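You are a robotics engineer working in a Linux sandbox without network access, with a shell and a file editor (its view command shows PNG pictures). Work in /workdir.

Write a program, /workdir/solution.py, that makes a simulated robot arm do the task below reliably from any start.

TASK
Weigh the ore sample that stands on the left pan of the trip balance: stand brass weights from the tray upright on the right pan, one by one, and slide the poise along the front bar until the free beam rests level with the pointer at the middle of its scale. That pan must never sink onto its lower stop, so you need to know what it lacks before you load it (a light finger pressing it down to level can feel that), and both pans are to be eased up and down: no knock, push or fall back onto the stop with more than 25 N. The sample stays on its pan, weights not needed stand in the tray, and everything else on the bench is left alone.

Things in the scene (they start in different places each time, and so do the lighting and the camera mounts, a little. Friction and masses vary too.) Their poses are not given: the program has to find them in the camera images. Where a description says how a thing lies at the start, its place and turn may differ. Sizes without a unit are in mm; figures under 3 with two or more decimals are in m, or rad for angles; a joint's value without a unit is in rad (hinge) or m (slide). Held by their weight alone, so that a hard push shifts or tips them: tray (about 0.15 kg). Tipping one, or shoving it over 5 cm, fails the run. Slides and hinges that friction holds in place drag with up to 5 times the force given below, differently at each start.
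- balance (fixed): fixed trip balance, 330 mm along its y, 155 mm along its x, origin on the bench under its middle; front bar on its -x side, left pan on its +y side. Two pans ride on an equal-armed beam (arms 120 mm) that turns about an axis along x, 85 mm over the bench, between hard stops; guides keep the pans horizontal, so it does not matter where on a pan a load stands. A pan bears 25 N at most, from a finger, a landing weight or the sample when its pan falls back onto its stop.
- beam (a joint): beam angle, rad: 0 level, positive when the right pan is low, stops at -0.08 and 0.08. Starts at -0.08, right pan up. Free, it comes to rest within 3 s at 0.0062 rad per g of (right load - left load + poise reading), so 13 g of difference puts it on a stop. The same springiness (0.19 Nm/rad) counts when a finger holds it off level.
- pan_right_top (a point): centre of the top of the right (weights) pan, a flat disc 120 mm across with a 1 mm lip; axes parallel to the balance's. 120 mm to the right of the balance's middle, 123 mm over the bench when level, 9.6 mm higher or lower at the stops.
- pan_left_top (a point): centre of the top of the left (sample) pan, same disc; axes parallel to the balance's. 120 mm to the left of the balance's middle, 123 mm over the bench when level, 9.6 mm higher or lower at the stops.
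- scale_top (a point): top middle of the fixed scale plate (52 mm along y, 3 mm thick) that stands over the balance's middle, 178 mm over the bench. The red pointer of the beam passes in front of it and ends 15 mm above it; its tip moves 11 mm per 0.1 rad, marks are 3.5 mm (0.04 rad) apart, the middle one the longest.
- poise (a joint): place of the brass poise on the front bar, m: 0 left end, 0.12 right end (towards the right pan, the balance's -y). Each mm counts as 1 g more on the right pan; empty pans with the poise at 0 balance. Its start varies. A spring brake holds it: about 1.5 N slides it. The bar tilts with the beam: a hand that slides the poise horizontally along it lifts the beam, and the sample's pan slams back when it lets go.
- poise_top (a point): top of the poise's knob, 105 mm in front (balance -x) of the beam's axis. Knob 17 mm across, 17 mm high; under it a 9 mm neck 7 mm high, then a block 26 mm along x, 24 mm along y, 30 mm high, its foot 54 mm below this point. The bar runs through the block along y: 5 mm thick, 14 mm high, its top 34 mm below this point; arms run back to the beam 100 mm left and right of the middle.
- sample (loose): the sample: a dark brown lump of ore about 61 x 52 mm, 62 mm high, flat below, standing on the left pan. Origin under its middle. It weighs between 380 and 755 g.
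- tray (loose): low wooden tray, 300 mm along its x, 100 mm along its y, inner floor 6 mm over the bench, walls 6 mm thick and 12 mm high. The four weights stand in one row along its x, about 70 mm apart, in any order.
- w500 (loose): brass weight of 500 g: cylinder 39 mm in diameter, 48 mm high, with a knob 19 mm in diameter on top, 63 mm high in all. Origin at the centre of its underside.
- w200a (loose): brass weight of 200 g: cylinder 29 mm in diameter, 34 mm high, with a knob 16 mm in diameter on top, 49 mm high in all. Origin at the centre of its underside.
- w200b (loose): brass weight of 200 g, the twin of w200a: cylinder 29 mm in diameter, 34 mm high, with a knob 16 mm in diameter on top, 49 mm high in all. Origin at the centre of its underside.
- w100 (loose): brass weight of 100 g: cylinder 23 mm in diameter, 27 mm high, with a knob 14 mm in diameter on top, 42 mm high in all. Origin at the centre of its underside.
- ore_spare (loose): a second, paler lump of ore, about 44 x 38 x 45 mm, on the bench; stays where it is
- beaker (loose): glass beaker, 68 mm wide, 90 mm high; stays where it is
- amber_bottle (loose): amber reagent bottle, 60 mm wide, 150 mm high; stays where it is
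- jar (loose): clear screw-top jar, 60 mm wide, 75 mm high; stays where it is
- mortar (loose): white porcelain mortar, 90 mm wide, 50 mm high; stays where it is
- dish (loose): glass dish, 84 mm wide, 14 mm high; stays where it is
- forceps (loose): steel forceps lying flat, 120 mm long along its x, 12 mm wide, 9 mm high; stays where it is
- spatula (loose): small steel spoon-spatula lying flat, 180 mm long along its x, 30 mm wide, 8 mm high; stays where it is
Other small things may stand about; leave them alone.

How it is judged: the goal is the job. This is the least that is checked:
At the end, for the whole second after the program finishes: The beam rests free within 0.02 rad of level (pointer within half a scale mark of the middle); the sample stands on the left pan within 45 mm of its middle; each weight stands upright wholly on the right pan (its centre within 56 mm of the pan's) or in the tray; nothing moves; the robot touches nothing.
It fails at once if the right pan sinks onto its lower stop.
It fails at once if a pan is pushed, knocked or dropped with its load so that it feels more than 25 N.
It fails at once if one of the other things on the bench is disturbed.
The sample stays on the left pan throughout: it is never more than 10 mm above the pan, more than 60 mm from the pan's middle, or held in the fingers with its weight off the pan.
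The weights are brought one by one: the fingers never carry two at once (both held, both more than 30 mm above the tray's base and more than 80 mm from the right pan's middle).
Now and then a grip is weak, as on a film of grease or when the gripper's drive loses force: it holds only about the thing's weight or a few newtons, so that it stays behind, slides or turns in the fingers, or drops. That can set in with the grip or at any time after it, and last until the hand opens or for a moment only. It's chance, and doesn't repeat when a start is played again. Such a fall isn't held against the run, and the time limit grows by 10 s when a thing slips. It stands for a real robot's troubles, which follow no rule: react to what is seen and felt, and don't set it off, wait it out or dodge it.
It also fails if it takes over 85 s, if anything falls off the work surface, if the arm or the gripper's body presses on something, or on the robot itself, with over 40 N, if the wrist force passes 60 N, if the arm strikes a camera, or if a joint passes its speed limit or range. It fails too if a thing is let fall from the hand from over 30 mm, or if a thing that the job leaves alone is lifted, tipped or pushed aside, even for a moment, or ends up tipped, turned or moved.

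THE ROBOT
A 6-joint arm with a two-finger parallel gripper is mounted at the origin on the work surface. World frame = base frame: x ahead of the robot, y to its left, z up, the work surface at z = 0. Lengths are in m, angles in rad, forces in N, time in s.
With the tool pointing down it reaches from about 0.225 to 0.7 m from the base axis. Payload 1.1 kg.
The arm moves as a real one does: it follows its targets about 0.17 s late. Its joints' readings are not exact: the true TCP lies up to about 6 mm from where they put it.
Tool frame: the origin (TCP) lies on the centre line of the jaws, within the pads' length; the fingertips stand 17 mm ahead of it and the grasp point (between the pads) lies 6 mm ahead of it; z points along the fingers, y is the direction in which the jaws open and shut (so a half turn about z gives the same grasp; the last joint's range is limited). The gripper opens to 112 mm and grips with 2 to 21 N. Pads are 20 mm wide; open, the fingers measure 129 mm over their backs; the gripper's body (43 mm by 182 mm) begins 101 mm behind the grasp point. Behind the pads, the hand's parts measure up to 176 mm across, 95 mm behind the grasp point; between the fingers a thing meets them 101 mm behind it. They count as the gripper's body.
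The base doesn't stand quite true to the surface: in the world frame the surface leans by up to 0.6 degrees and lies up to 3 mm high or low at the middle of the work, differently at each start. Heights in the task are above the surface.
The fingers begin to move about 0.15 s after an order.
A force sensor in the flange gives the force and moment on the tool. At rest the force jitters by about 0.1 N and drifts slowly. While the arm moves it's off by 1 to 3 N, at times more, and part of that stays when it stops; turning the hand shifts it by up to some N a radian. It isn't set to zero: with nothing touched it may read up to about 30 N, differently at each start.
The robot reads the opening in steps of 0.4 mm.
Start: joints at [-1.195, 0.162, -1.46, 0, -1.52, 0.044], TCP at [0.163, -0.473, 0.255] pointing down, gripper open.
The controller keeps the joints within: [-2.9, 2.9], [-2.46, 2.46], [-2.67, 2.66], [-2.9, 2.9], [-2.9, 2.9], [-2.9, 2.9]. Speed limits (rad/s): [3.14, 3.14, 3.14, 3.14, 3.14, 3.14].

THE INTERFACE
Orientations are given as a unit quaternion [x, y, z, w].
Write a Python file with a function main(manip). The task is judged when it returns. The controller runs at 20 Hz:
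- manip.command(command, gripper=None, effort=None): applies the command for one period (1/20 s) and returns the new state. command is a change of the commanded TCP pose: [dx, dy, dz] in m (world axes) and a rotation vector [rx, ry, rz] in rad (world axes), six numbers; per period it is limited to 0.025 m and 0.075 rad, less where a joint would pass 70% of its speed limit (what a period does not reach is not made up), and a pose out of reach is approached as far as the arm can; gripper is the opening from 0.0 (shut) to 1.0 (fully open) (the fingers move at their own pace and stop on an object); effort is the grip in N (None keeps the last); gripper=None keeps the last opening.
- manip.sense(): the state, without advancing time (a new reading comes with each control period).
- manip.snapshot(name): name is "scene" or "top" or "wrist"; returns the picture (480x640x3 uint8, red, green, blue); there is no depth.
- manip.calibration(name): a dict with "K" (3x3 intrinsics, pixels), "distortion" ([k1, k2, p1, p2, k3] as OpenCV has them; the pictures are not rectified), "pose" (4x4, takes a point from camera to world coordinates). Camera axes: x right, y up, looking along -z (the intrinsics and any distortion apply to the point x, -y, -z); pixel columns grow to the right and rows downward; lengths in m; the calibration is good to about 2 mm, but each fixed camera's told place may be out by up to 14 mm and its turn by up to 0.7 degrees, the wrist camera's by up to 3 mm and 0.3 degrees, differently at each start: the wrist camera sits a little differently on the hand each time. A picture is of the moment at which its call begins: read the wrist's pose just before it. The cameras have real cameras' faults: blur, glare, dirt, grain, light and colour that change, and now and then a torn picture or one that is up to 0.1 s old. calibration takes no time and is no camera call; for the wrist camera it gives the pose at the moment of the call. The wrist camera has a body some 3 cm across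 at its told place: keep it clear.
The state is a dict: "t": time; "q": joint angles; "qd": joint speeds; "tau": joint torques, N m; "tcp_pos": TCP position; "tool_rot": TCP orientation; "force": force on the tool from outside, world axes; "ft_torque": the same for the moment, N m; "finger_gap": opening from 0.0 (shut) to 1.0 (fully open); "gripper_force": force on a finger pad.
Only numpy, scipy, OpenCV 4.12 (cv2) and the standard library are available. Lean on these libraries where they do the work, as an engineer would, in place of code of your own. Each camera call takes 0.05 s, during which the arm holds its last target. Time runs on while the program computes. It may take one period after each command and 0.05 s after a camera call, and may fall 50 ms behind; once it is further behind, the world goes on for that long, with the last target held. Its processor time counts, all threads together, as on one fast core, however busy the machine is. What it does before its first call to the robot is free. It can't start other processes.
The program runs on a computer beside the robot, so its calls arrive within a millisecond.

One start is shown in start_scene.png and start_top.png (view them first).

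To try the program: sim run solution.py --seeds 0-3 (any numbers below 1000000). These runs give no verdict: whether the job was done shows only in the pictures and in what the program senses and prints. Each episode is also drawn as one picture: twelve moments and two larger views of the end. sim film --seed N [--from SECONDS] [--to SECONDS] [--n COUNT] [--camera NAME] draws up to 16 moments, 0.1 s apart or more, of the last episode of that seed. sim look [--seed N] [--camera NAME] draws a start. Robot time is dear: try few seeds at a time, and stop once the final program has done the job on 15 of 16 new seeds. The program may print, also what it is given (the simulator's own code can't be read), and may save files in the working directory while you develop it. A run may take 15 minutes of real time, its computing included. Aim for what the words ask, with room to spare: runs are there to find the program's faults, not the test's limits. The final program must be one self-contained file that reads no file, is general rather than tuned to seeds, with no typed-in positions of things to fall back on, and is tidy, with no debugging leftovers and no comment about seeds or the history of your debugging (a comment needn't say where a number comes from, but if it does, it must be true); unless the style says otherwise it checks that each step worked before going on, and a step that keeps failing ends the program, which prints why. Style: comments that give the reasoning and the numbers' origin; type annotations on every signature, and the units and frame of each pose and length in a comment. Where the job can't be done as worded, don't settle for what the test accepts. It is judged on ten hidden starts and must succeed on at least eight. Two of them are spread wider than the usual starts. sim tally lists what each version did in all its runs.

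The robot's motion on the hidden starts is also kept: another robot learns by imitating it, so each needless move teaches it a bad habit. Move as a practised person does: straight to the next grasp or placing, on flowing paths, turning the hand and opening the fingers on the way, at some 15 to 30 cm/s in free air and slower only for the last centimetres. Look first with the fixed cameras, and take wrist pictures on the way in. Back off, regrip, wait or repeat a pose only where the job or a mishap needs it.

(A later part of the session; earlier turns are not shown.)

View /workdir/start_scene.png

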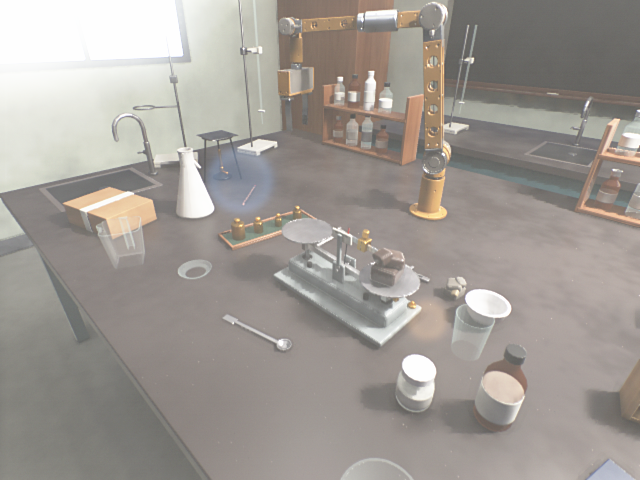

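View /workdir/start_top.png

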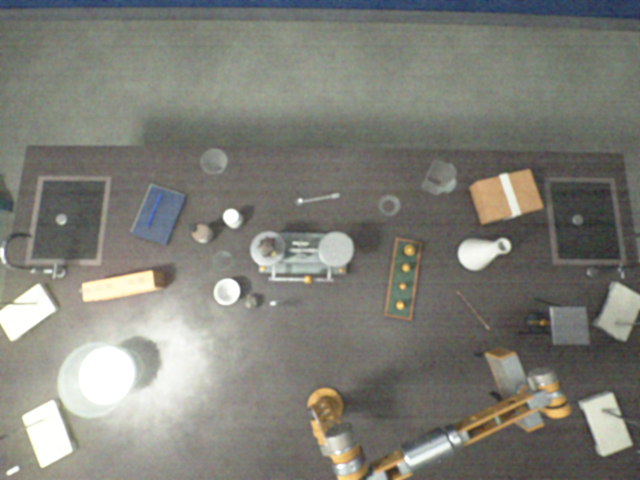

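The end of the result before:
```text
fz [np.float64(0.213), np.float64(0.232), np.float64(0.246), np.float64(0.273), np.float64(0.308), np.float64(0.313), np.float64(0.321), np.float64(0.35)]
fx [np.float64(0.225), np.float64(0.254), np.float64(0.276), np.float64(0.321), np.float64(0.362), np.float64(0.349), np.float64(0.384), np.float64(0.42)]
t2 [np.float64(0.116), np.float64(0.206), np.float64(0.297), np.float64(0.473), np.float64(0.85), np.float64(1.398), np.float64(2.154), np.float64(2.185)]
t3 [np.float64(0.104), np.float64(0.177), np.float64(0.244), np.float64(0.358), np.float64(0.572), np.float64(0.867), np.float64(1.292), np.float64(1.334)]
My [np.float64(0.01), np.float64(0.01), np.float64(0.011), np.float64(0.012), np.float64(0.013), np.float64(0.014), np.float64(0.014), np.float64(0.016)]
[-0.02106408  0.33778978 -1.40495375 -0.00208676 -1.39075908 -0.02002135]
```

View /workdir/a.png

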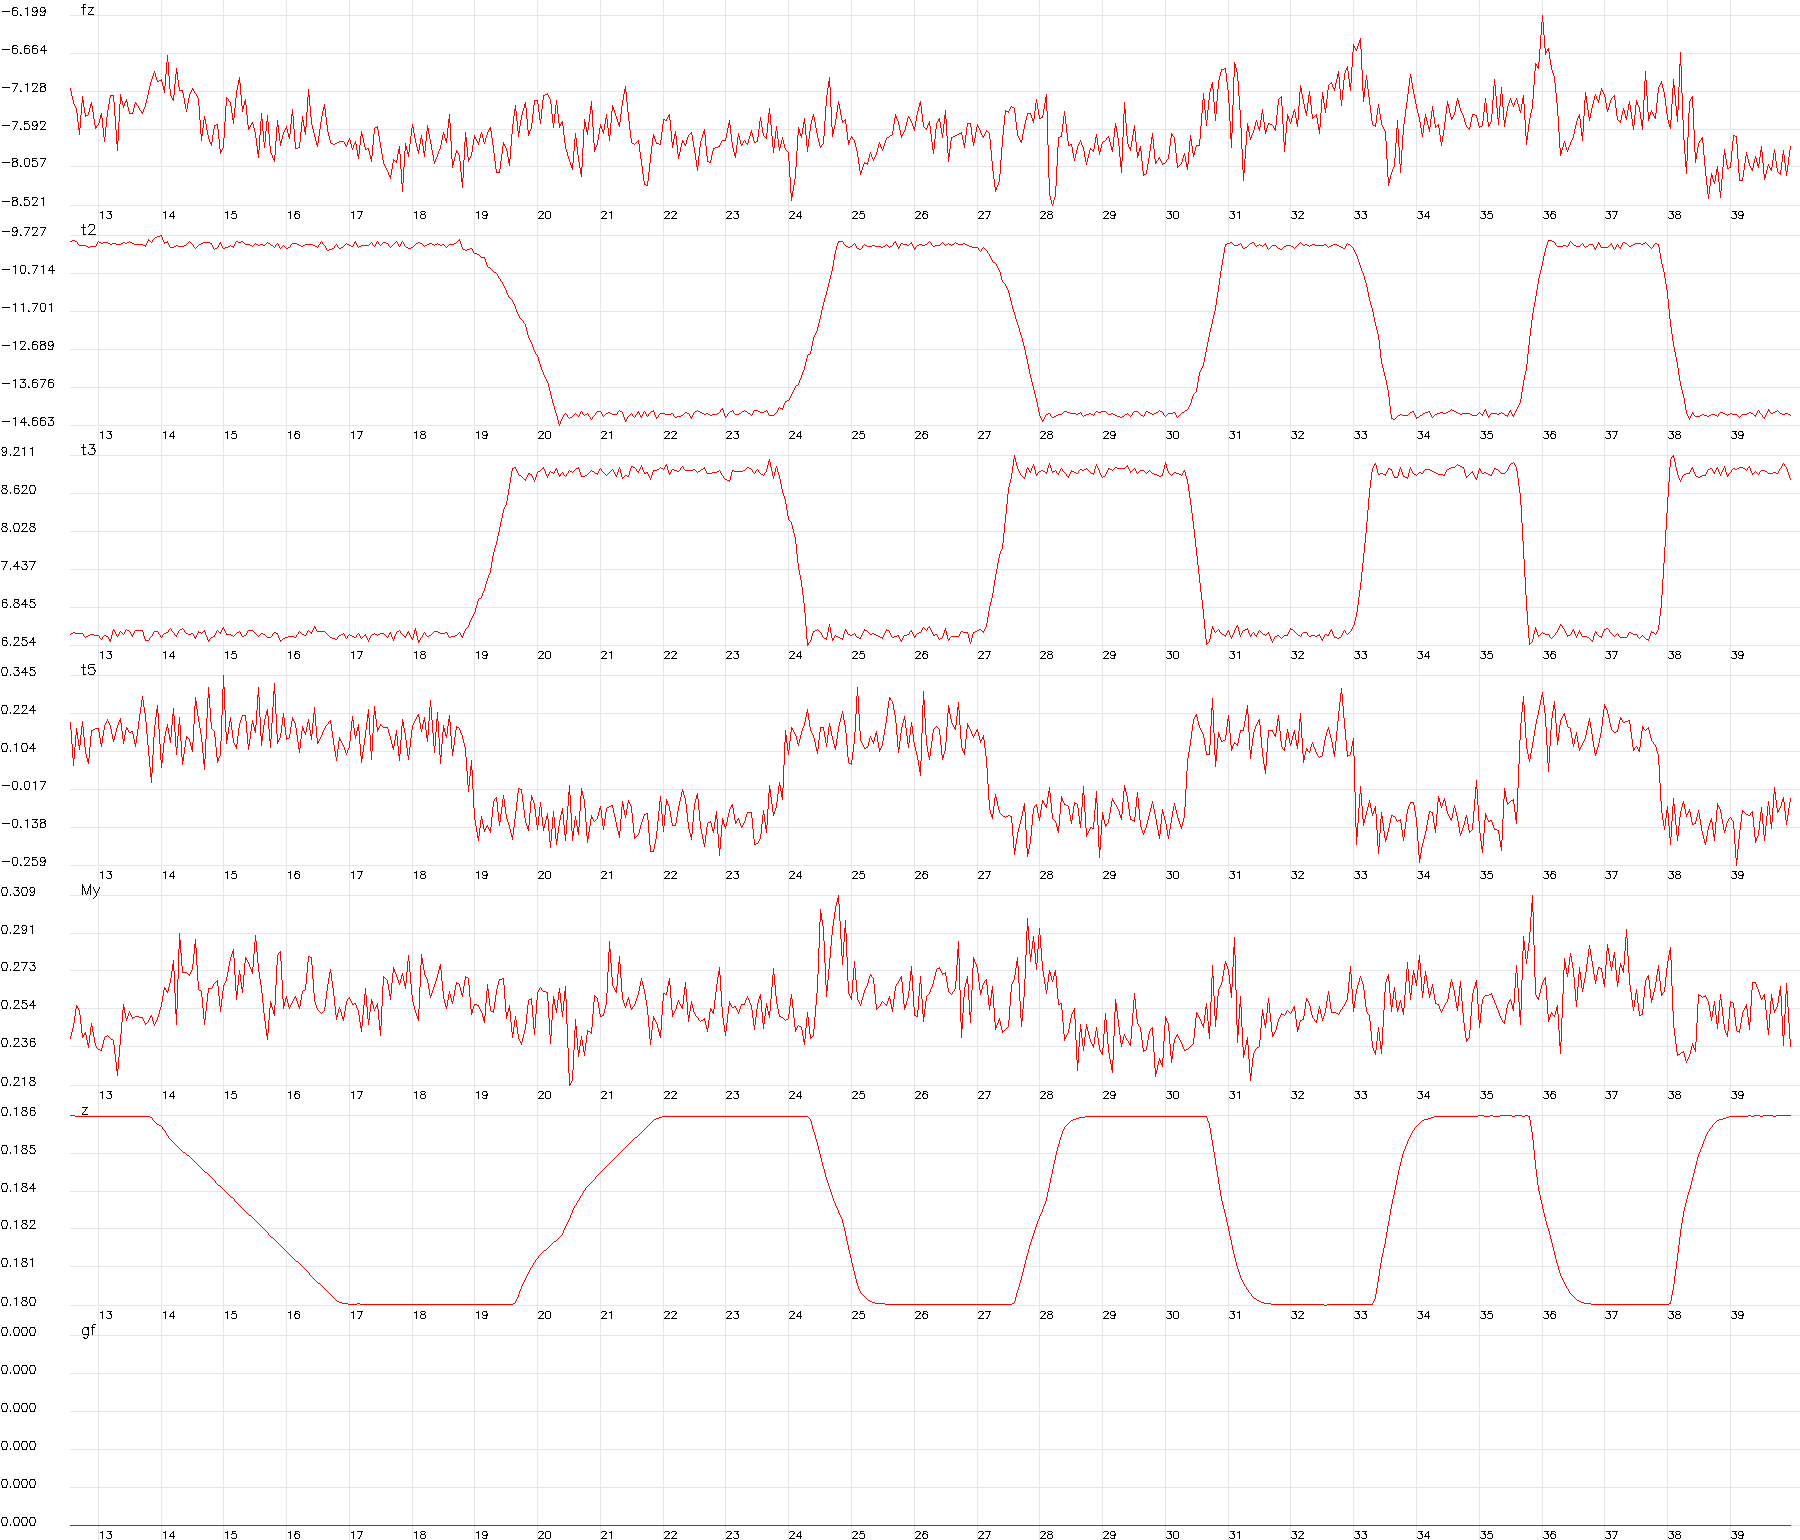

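```bash
cd /workdir; cat > e2.py <<'E'
import pickle,glob,time,numpy as np
def main(m):
    d={n:(m.calibration(n),[m.snapshot(n) for _ in range(k)]) for n,k in (('top',3),('scene',1),('wrist',1))}
    d['s']=m.sense()
    f=f'd/top_{time.time_ns()}_{abs(hash(d["s"]["force"].tobytes()))%9999}.pkl'; pickle.dump(d,open(f,'wb')); print(f,d['s']['tcp_pos'].round(4),d['s']['force'].round(1))
E
sim run e2.py --seeds 0-29 | grep -A1 -E "printed" | grep d/ > d/tops.txt; cat d/tops.txt
python3 -c "
import pickle,numpy as np
from scipy.spatial.transform import Rotation as R
from scipy.optimize import least_squares
l,p=pickle.load(open('d/e1.pkl','rb'))
q=np.array([s['q'] for s in l]);P=np.array([s['tcp_pos'] for s in l]);Q=R.from_quat([s['tool_rot'] for s in l])
import itertools
for s4,s5,s6 in itertools.product((1,-1),repeat=3):
  R1=R.from_euler('z',q[:,0]);R2=R1*R.from_euler('y',q[:,1]);R3=R2*R.from_euler('y',-q[:,2]);R4=R3*R.from_euler('z',s4*q[:,3]);R5=R4*R.from_euler('y',s5*q[:,4]);R6=R5*R.from_euler('z',s6*q[:,5])
  e=(R6.inv()*Q); sp=(e*e[0].inv()).magnitude().max()
  if sp<.05:
    print(s4,s5,s6,sp,e[0].as_rotvec())
    A=np.concatenate([R1.as_matrix(),R2.as_matrix()[:,:,[0,2]],R3.as_matrix()[:,:,[0,2]],R5.as_matrix()[:,:,[0,2]]],2).reshape(-1,9)
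    x=np.linalg.lstsq(A,P.ravel(),rcond=None);print(x[0].round(4),abs(A@x[0]-P.ravel()).max())
for k in ('start','tray0','pan'):
  im,c,s=p[k];T=np.eye(4);T[:3,:3]=R.from_quat(s['tool_rot']).as_matrix();T[:3,3]=s['tcp_pos'];print((np.linalg.inv(T)@c['pose']).round(4))
"
```

```text
    d/top_1799216917123211971_1718.pkl [ 0.1639 -0.4696  0.2525] [ 2.4  3.8 -7.2]
    d/top_1799216918117728847_8920.pkl [ 0.1618 -0.4711  0.2525] [ 0.2 -4.7 -2.4]
    d/top_1799216917500813544_4739.pkl [ 0.1638 -0.4695  0.2525] [-0.2 -2.  -6.5]
    d/top_1799216917080904160_5567.pkl [ 0.1645 -0.471   0.251 ] [1.  0.5 0.6]
    d/top_1799216928058568671_9176.pkl [ 0.1618 -0.4711  0.2525] [-5.5 -0.8 -1.4]
    d/top_1799216928374413290_3887.pkl [ 0.1637 -0.4692  0.2525] [ 0.6 -5.6 -1.3]
    d/top_1799216928513443221_4644.pkl [ 0.1617 -0.4708  0.2509] [-2.4  5.8  1.4]
    d/top_1799216933355668329_3524.pkl [ 0.1639 -0.4696  0.251 ] [ 0.9 -3.4  1.2]
    d/top_1799216941773395488_7851.pkl [ 0.1618 -0.471   0.2525] [ 0.1 -0.7  3.9]
    d/top_1799216941435126877_9092.pkl [ 0.1621 -0.4718  0.251 ] [-2.7 -1.6 -2.8]
    d/top_1799216941099954284_4464.pkl [ 0.1615 -0.4701  0.2525] [1.7 7.8 4.5]
    d/top_1799216947613418688_6007.pkl [ 0.1635 -0.4711  0.2525] [-3.2  2.5 -2.9]
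    d/top_1799216953086577497_9868.pkl [ 0.164  -0.47    0.2525] [ 2.3  5.7 -1.6]
    d/top_1799216953843625754_7085.pkl [ 0.1617 -0.4706  0.2525] [-1.8 10.1  2.9]
    d/top_1799216954996903144_400.pkl [ 0.164  -0.47    0.2525] [ 3.1  2.  -1. ]
    d/top_1799216959836018359_3702.pkl [ 0.1637 -0.4692  0.2525] [-0.5 -1.   1.2]
    d/top_1799216964483819654_2793.pkl [ 0.1621 -0.4717  0.2525] [ 3.  -0.3  2.8]
    d/top_1799216966243409551_5868.pkl [ 0.1638 -0.4694  0.251 ] [ 5.7  0.  -1.3]
    d/top_1799216965809818495_1664.pkl [ 0.1643 -0.4708  0.2525] [-3.  -4.2  0.3]
    d/top_1799216971808150322_8388.pkl [ 0.1642 -0.4703  0.2525] [-1.6 -4.7  5.1]
    d/top_1799216977185730708_5497.pkl [ 0.1644 -0.4709  0.2525] [ 5.1 -1.   1. ]
    d/top_1799216978508739623_5036.pkl [ 0.1621 -0.4719  0.251 ] [-3.1  2.5  0.5]
    d/top_1799216978832019230_3840.pkl [ 0.162  -0.4716  0.2525] [-2.1 -5.  -8.8]
    d/top_1799216985054943794_7518.pkl [ 0.1629 -0.4704  0.2525] [-5.8  3.2 -0.9]
    d/top_1799216988706834111_7568.pkl [ 0.164  -0.4697  0.251 ] [-1.4 -1.6  2.1]
    d/top_1799216991248446765_3217.pkl [ 0.1619 -0.4711  0.2525] [ 1.1 -4.  -0.4]
    d/top_1799216991283172025_3344.pkl [ 0.1621 -0.4716  0.2525] [ 2.2 -1.5 -1.9]
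    d/top_1799216996076635820_6756.pkl [ 0.1645 -0.4711  0.2554] [-1.3 -1.   1.3]
    d/top_1799217000332807687_9637.pkl [ 0.1643 -0.4708  0.2525] [-4.7  2.3  6.3]
    d/top_1799217000629918170_4649.pkl [ 0.1618 -0.471   0.251 ] [-3.   3.3 -1.1]
1 -1 1 9.743086966179406e-16 [-5.46341901e-16  5.44979453e-17 -3.14159265e+00]
[-0.026  -0.0219  0.2087  0.0031  0.3821 -0.0011  0.436  -0.0256  0.3088] 0.005502586789130098
[[-5.000e-04  9.737e-01  2.277e-01  6.720e-02]
 [ 1.000e+00  5.000e-04 -1.000e-04 -2.010e-02]
 [-2.000e-04  2.277e-01 -9.737e-01 -1.571e-01]
 [ 0.000e+00  0.000e+00  0.000e+00  1.000e+00]]
[[-5.000e-04  9.737e-01  2.277e-01  6.720e-02]
 [ 1.000e+00  5.000e-04 -1.000e-04 -2.010e-02]
 [-2.000e-04  2.277e-01 -9.737e-01 -1.571e-01]
 [ 0.000e+00  0.000e+00  0.000e+00  1.000e+00]]
[[-5.000e-04  9.737e-01  2.277e-01  6.720e-02]
 [ 1.000e+00  5.000e-04 -1.000e-04 -2.010e-02]
 [-2.000e-04  2.277e-01 -9.737e-01 -1.571e-01]
 [ 0.000e+00  0.000e+00  0.000e+00  1.000e+00]]
```

```bash
cd /workdir; python3 -c "
import pickle,numpy as np,cv2
from scipy.spatial.transform import Rotation as R
np.set_printoptions(suppress=True,precision=4,linewidth=150)
l,p=pickle.load(open('d/e1.pkl','rb'))
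q=np.array([s['q'] for s in l]);P=np.array([s['tcp_pos'] for s in l])
R1=R.from_euler('z',q[:,0]);R2=R1*R.from_euler('y',q[:,1]);R3=R2*R.from_euler('y',-q[:,2]);R4=R3*R.from_euler('z',q[:,3]);R5=R4*R.from_euler('y',-q[:,4]);R6=R5*R.from_euler('z',q[:,5])
M=lambda r:r.as_matrix()
A=np.concatenate([np.tile(np.eye(3)[:,:2],(len(q),1,1)),M(R1),M(R2)[:,:,[0,2]],M(R3)[:,:,[0,2]],M(R4)[:,:,[0,1]],M(R5)[:,:,[0,2]],M(R6)[:,:,[0,1]]],2).reshape(-1,15)
x=np.linalg.lstsq(A,P.ravel(),rcond=None);print(x[0].round(4),abs(A@x[0]-P.ravel()).max())
F=[x.split()[0] for x in open('d/tops.txt')]
D=[pickle.load(open(f,'rb')) for f in F]
for d in D[:12]: print(d['s']['q']-[-1.195, 0.162, -1.46, 0, -1.52, 0.044])
I=[d['top'][1][0][150:350,200:520,::-1] for d in D]
cv2.imwrite('a.png',np.vstack([np.hstack(I[i:i+6]) for i in range(0,30,6)]))
I=[cv2.resize(d['wrist'][1][0][...,::-1],(320,240)) for d in D]
cv2.imwrite('b.png',np.vstack([np.hstack(I[i:i+6]) for i in range(0,30,6)]))
"
```

View /workdir/a.png

View /workdir/b.png

```text
[ 0.      0.     -0.      0.0145  0.1973 -0.      0.3835  0.      0.4384  0.     -0.0365 -0.      0.2982  0.      0.    ] 1.3600232051658168e-15
[ 0.0023 -0.0005 -0.0065  0.0029 -0.002  -0.    ]
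[-0.0025 -0.0005 -0.0065  0.0029  0.0007 -0.    ]
[ 0.0024 -0.0005 -0.0065  0.0029 -0.0023  0.    ]
[ 0.0024  0.0026 -0.0064  0.0028  0.0027 -0.001 ]
[-0.0025 -0.0005 -0.0065  0.0028  0.0006 -0.0003]
[ 0.0023 -0.0005 -0.0065  0.0029 -0.0033  0.    ]
[-0.0025  0.0026 -0.0065  0.0028 -0.0009 -0.0001]
[ 0.0024  0.0027 -0.0064  0.0028 -0.0024 -0.0005]
[-0.0025 -0.0005 -0.0065  0.0029  0.0003 -0.0003]
[-0.0025  0.0026 -0.0064  0.0028  0.0026  0.    ]
[-0.0025 -0.0005 -0.0065  0.0029 -0.0029 -0.0003]
[ 0.0005 -0.0005 -0.0065  0.0029  0.0025 -0.0001]
```

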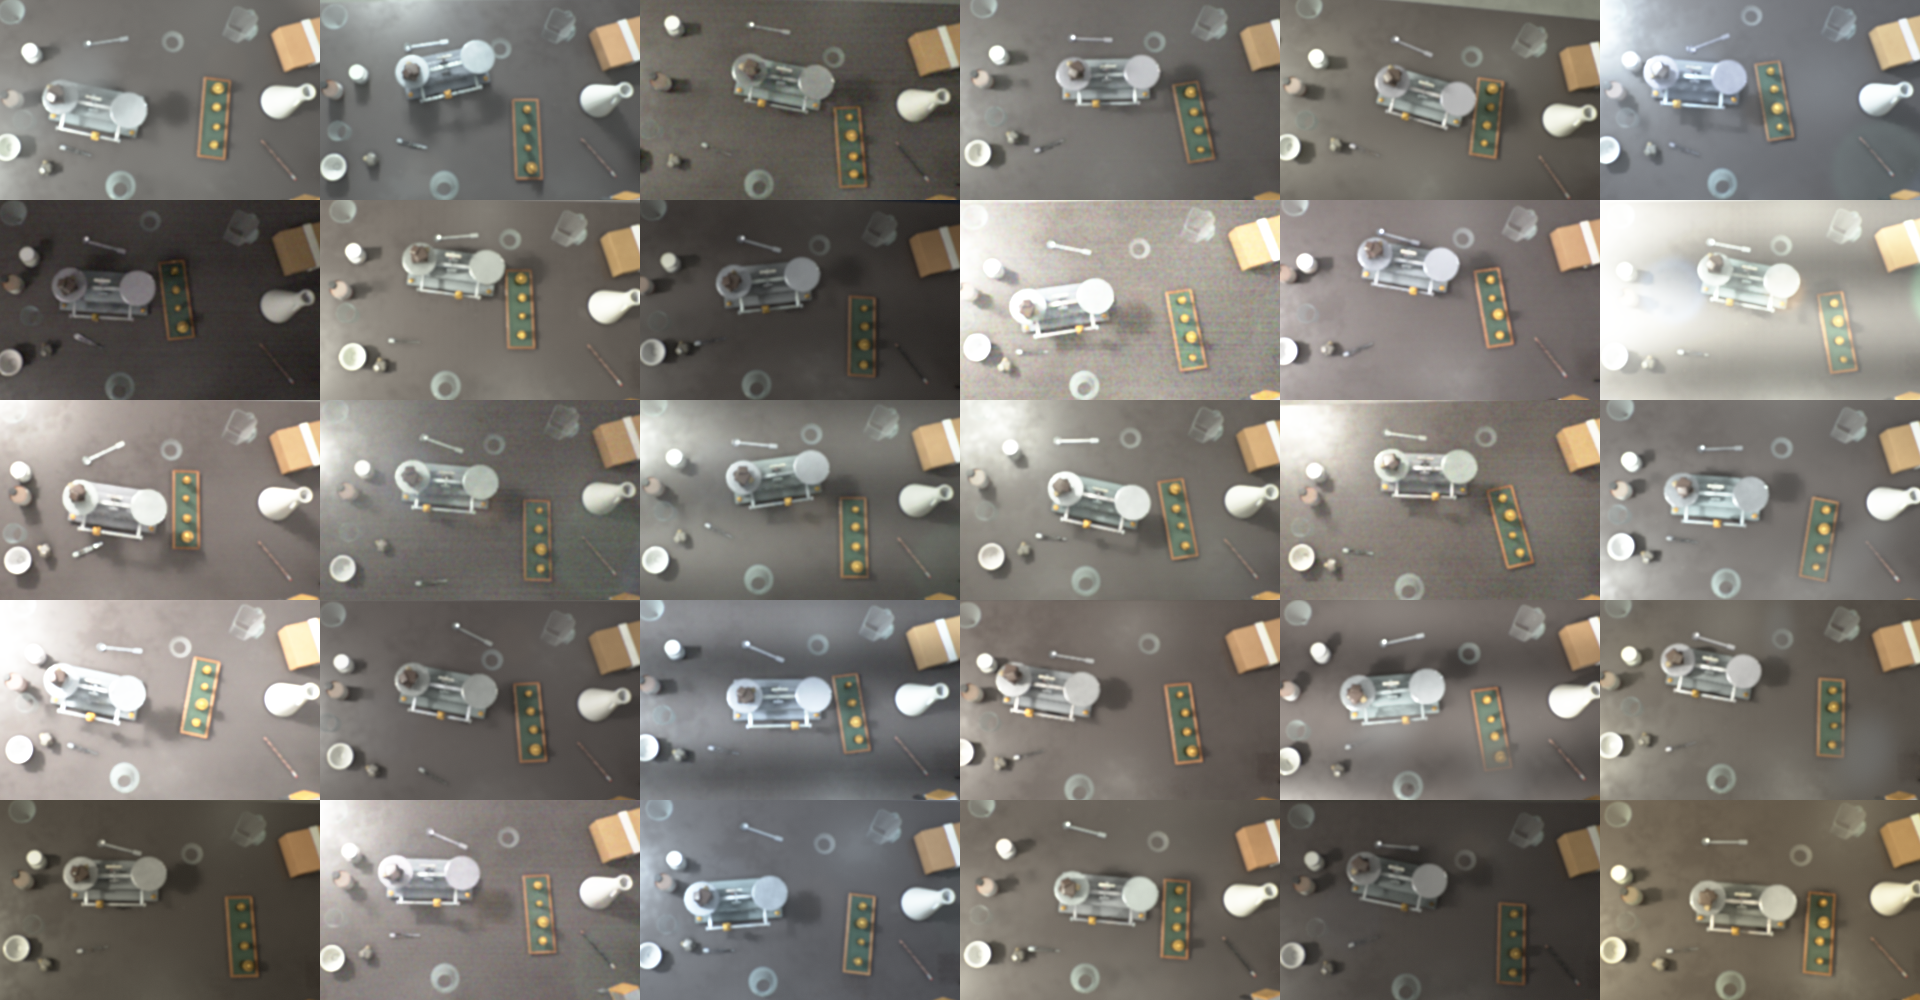

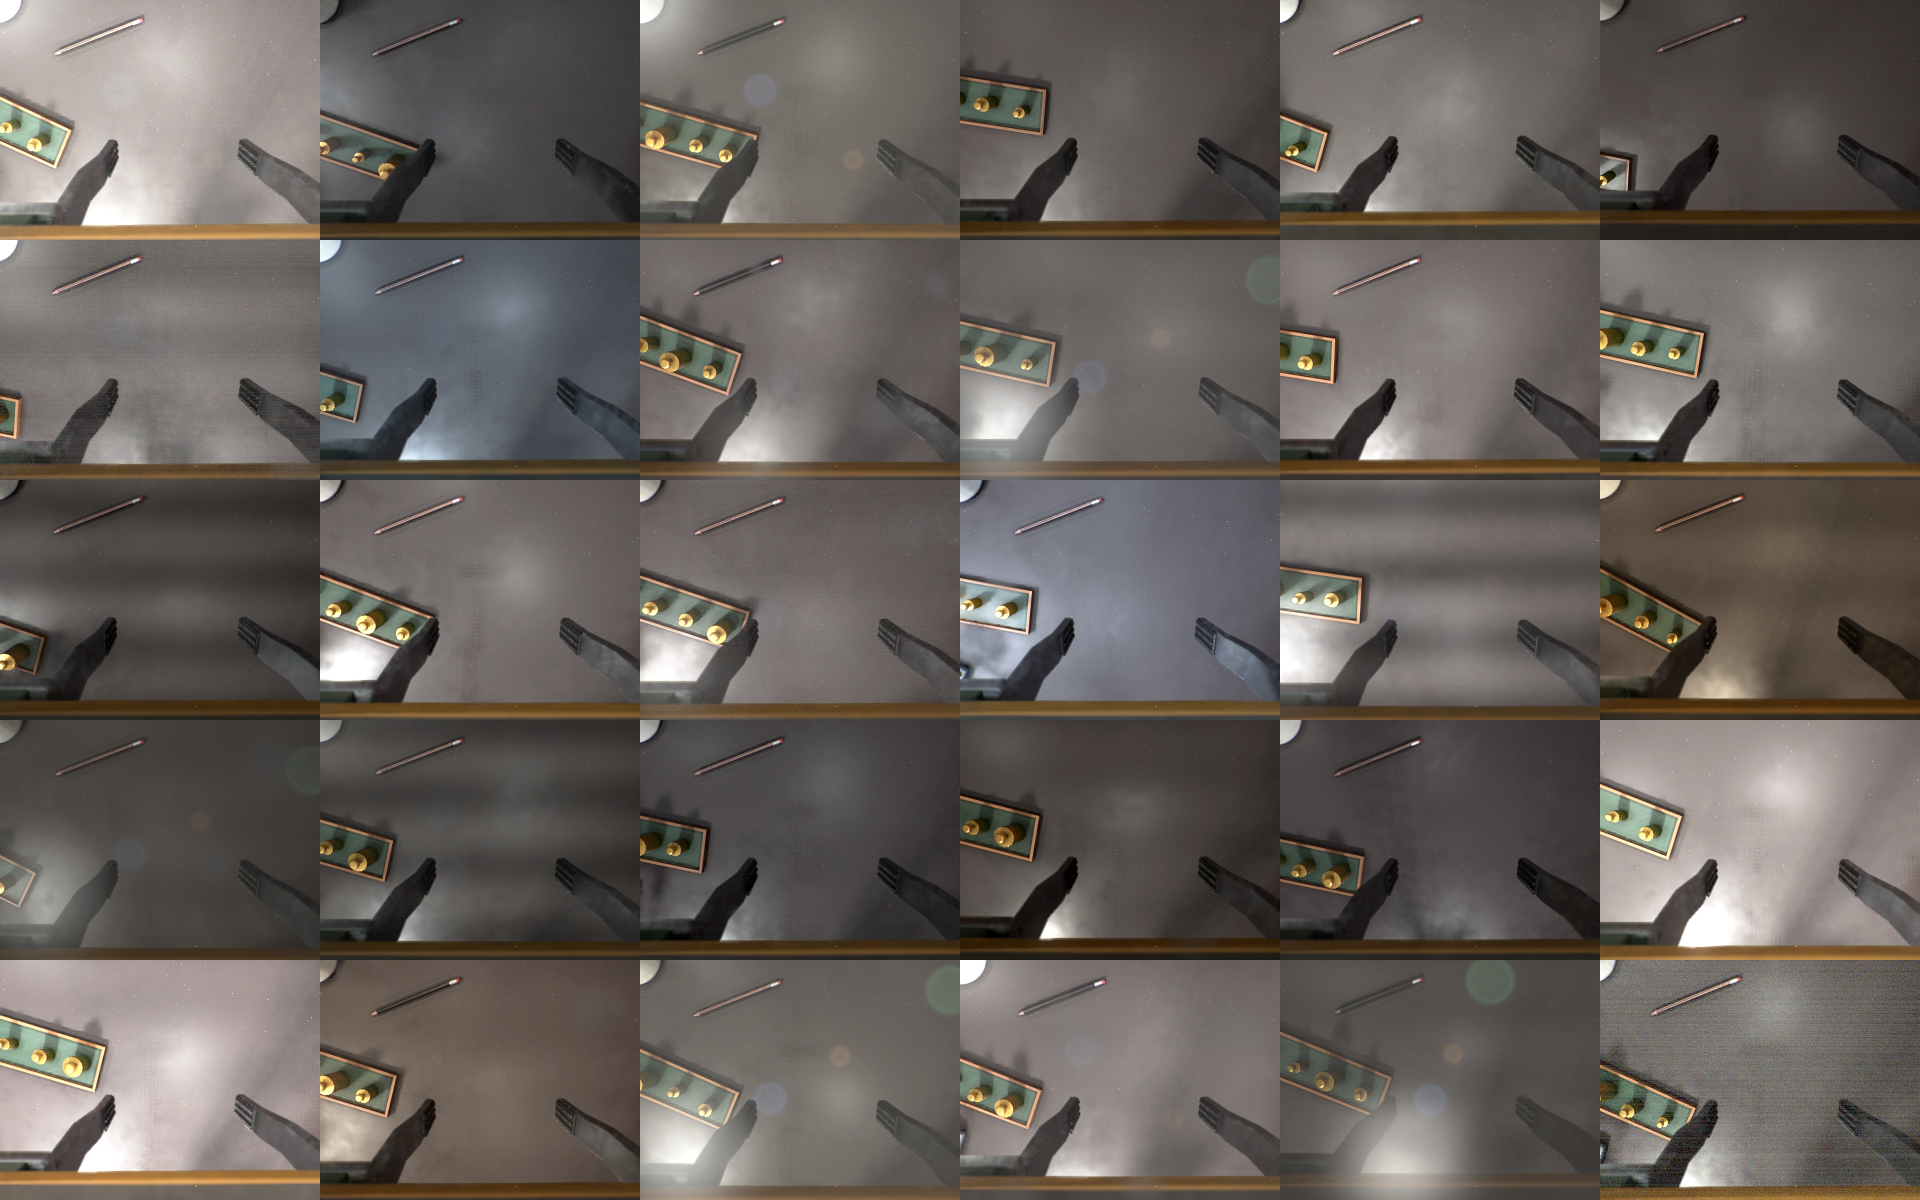

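```bash
cd /workdir; cat > vis.py <<'E'
import numpy as np, cv2
from scipy.spatial.transform import Rotation as Rot
FLIP=np.diag([1.,-1,-1])
def project(c,P):
    P=np.asarray(P,float); q=(P.reshape(-1,3)-c['pose'][:3,3])@c['pose'][:3,:3]@FLIP
    x,y=q[:,0]/q[:,2],q[:,1]/q[:,2]; k1,k2,p1,p2,k3=c['distortion']; r=np.minimum(x*x+y*y,1.5); f=1+r*(k1+r*(k2+r*k3))
    K=c['K']; return np.c_[K[0,0]*(x*f+2*p1*x*y+p2*(r+2*x*x))+K[0,2],K[1,1]*(y*f+p1*(r+2*y*y)+2*p2*x*y)+K[1,2]].reshape(*P.shape[:-1],2)
CELL=.004; X0,Y0=.1,-.7
def plan(im,c,z):
    X,Y=np.meshgrid(X0+CELL*np.arange(220),Y0+CELL*np.arange(310))
    uv=project(c,np.dstack([X,Y,np.full_like(X,z)])).astype(np.float32)
    return cv2.remap(im.astype(np.float32),uv,None,cv2.INTER_LINEAR,borderMode=cv2.BORDER_REPLICATE)
def band(a): return cv2.GaussianBlur(a,(0,0),1)-cv2.GaussianBlur(a,(0,0),4)
def match(img,draw,yaws):
    g=CELL*np.arange(-52,53);X,Y=np.meshgrid(g,g);best=(-1,)
    img=band(img)
    for a in yaws:
        t=band(draw(np.cos(a)*X+np.sin(a)*Y,-np.sin(a)*X+np.cos(a)*Y).astype(np.float32))
        _,v,_,l=cv2.minMaxLoc(cv2.matchTemplate(img,t,cv2.TM_CCORR))
        v/=np.linalg.norm(t)*np.linalg.norm(img[l[1]:l[1]+105,l[0]:l[0]+105])**.5
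        if v>best[0]: best=(v,X0+CELL*(l[0]+52),Y0+CELL*(l[1]+52),a)
    return best
def bal(x,y):
    t=.5*((abs(x)<.075)&(abs(y)<.165))
    t[(abs(x+.105)<.005)&(abs(y)<.108)|(abs(abs(y)-.1)<.005)&(x<0)&(x>-.105)]=1
    t[np.hypot(x,abs(y)-.12)<.06]=1
    t[np.hypot(x,y-.12)<.03]=.2
    return t
def tray(x,y):
    t=-1.*((abs(x)<.15)&(abs(y)<.05)); t[(abs(x)<.143)&(abs(y)<.043)]=1
    t[np.hypot(abs(abs(x)-.07)-.035,y)<.015]=-1
    return t
def squash(a):
    return a
def coarse(im,c):
    p=plan(im,c,.11); g=np.log(p.mean(2)+10)
    b=match(g,bal,np.arange(-.7,.71,.05))
    p=plan(im,c,.015); t=match((p[...,1]-p[...,0])/(p.mean(2)+20),tray,np.arange(-.7,.71,.05))
    return b,t
E
cat > t1.py <<'E'
from vis import *; import pickle,time
out=[]
for i,l in enumerate(open('d/tops.txt')):
    d=pickle.load(open(l.split()[0],'rb')); c,ims=d['top']; t0=time.time(); b,t=coarse(ims[0],c); print(i,np.round(b,3),np.round(t,3),round(time.time()-t0,2))
    im=ims[0][...,::-1].copy()
    for (v,x,y,a),pts in ((b,[(0,.12,.113),(0,-.12,.133),(-.105,.1,.085),(-.105,-.1,.1)]),(t,[(sx*.15,sy*.05,.012) for sx in(1,-1) for sy in (1,-1)])):
        for u in project(c,Rot.from_euler('z',a).apply(pts)+[x,y,0]): cv2.circle(im,tuple(u.round().astype(int)),2,(0,0,255),-1)
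    out.append(im[150:350,200:520])
cv2.imwrite('a.png',np.vstack([np.hstack(out[i:i+6]) for i in range(0,30,6)]))
E
python3 t1.py
```

View /workdir/a.png

```text
0 [ 1.7    0.544  0.116 -0.2  ] [ 1.651  0.504 -0.328 -0.15 ] 0.13
1 [1.593 0.668 0.032 0.2  ] [ 1.806  0.408 -0.272  0.   ] 0.11
2 [ 0.921  0.644 -0.048 -0.2  ] [ 1.733  0.408 -0.316  0.05 ] 0.11
3 [ 1.156  0.624 -0.048  0.05 ] [ 1.603  0.476 -0.384  0.2  ] 0.11
4 [ 1.188  0.584 -0.04  -0.2  ] [ 1.601  0.528 -0.288 -0.05 ] 0.1
5 [ 1.508  0.632  0.116 -0.1  ] [ 1.449  0.556 -0.176  0.15 ] 0.11
6 [ 1.437  0.596  0.08  -0.05 ] [ 1.67   0.576 -0.192  0.1  ] 0.1
7 [ 1.023  0.676  0.008 -0.1  ] [ 1.633  0.548 -0.252  0.   ] 0.1
8 [ 1.554  0.624 -0.012  0.1  ] [ 1.659  0.44  -0.38  -0.05 ] 0.11
9 [1.427 0.56  0.1   0.15 ] [ 1.494  0.464 -0.36   0.1  ] 0.11
10 [ 1.113  0.672  0.    -0.15 ] [ 1.654  0.524 -0.332  0.15 ] 0.1
11 [ 0.74   0.624 -0.052 -0.2  ] [ 1.219  0.432 -0.392  0.1  ] 0.1
12 [ 1.933  0.536  0.056 -0.15 ] [ 1.785  0.532 -0.216  0.   ] 0.11
13 [ 1.494  0.628  0.024 -0.1  ] [ 1.455  0.416 -0.32  -0.05 ] 0.11
14 [ 1.601  0.624 -0.02   0.15 ] [ 1.677  0.416 -0.32   0.   ] 0.11
15 [ 1.82   0.552 -0.012 -0.2  ] [ 1.685  0.492 -0.316  0.15 ] 0.11
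16 [ 1.352  0.672 -0.052 -0.05 ] [ 1.72   0.464 -0.372  0.2  ] 0.1
17 [ 1.355  0.552  0.076 -0.05 ] [ 1.482  0.404 -0.308 -0.2  ] 0.11
18 [ 1.477  0.572  0.144 -0.2  ] [ 1.392  0.564 -0.248 -0.2  ] 0.11
19 [ 1.658  0.616  0.016 -0.2  ] [ 1.611  0.504 -0.304  0.05 ] 0.11
20 [ 1.728  0.552 -0.056  0.   ] [ 1.549  0.504 -0.348  0.15 ] 0.11
21 [ 1.517  0.628  0.14  -0.2  ] [ 1.645  0.496 -0.364  0.1  ] 0.11
22 [1.166 0.576 0.068 0.05 ] [ 1.455  0.452 -0.292  0.15 ] 0.11
23 [ 1.496  0.652  0.064 -0.2  ] [ 1.666  0.484 -0.404 -0.05 ] 0.11
24 [1.596 0.628 0.092 0.   ] [ 1.695  0.436 -0.388  0.05 ] 0.11
25 [ 1.397  0.616  0.072 -0.05 ] [ 1.556  0.476 -0.344  0.   ] 0.11
26 [1.771 0.54  0.128 0.05 ] [ 1.664  0.42  -0.332 -0.1  ] 0.11
27 [ 1.522  0.564 -0.048 -0.1  ] [ 1.705  0.492 -0.324 -0.05 ] 0.11
28 [ 1.391  0.648  0.08  -0.2  ] [ 1.627  0.42  -0.356 -0.05 ] 0.11
29 [ 1.805  0.544 -0.024 -0.1  ] [ 1.669  0.44  -0.308 -0.1  ] 0.11
```

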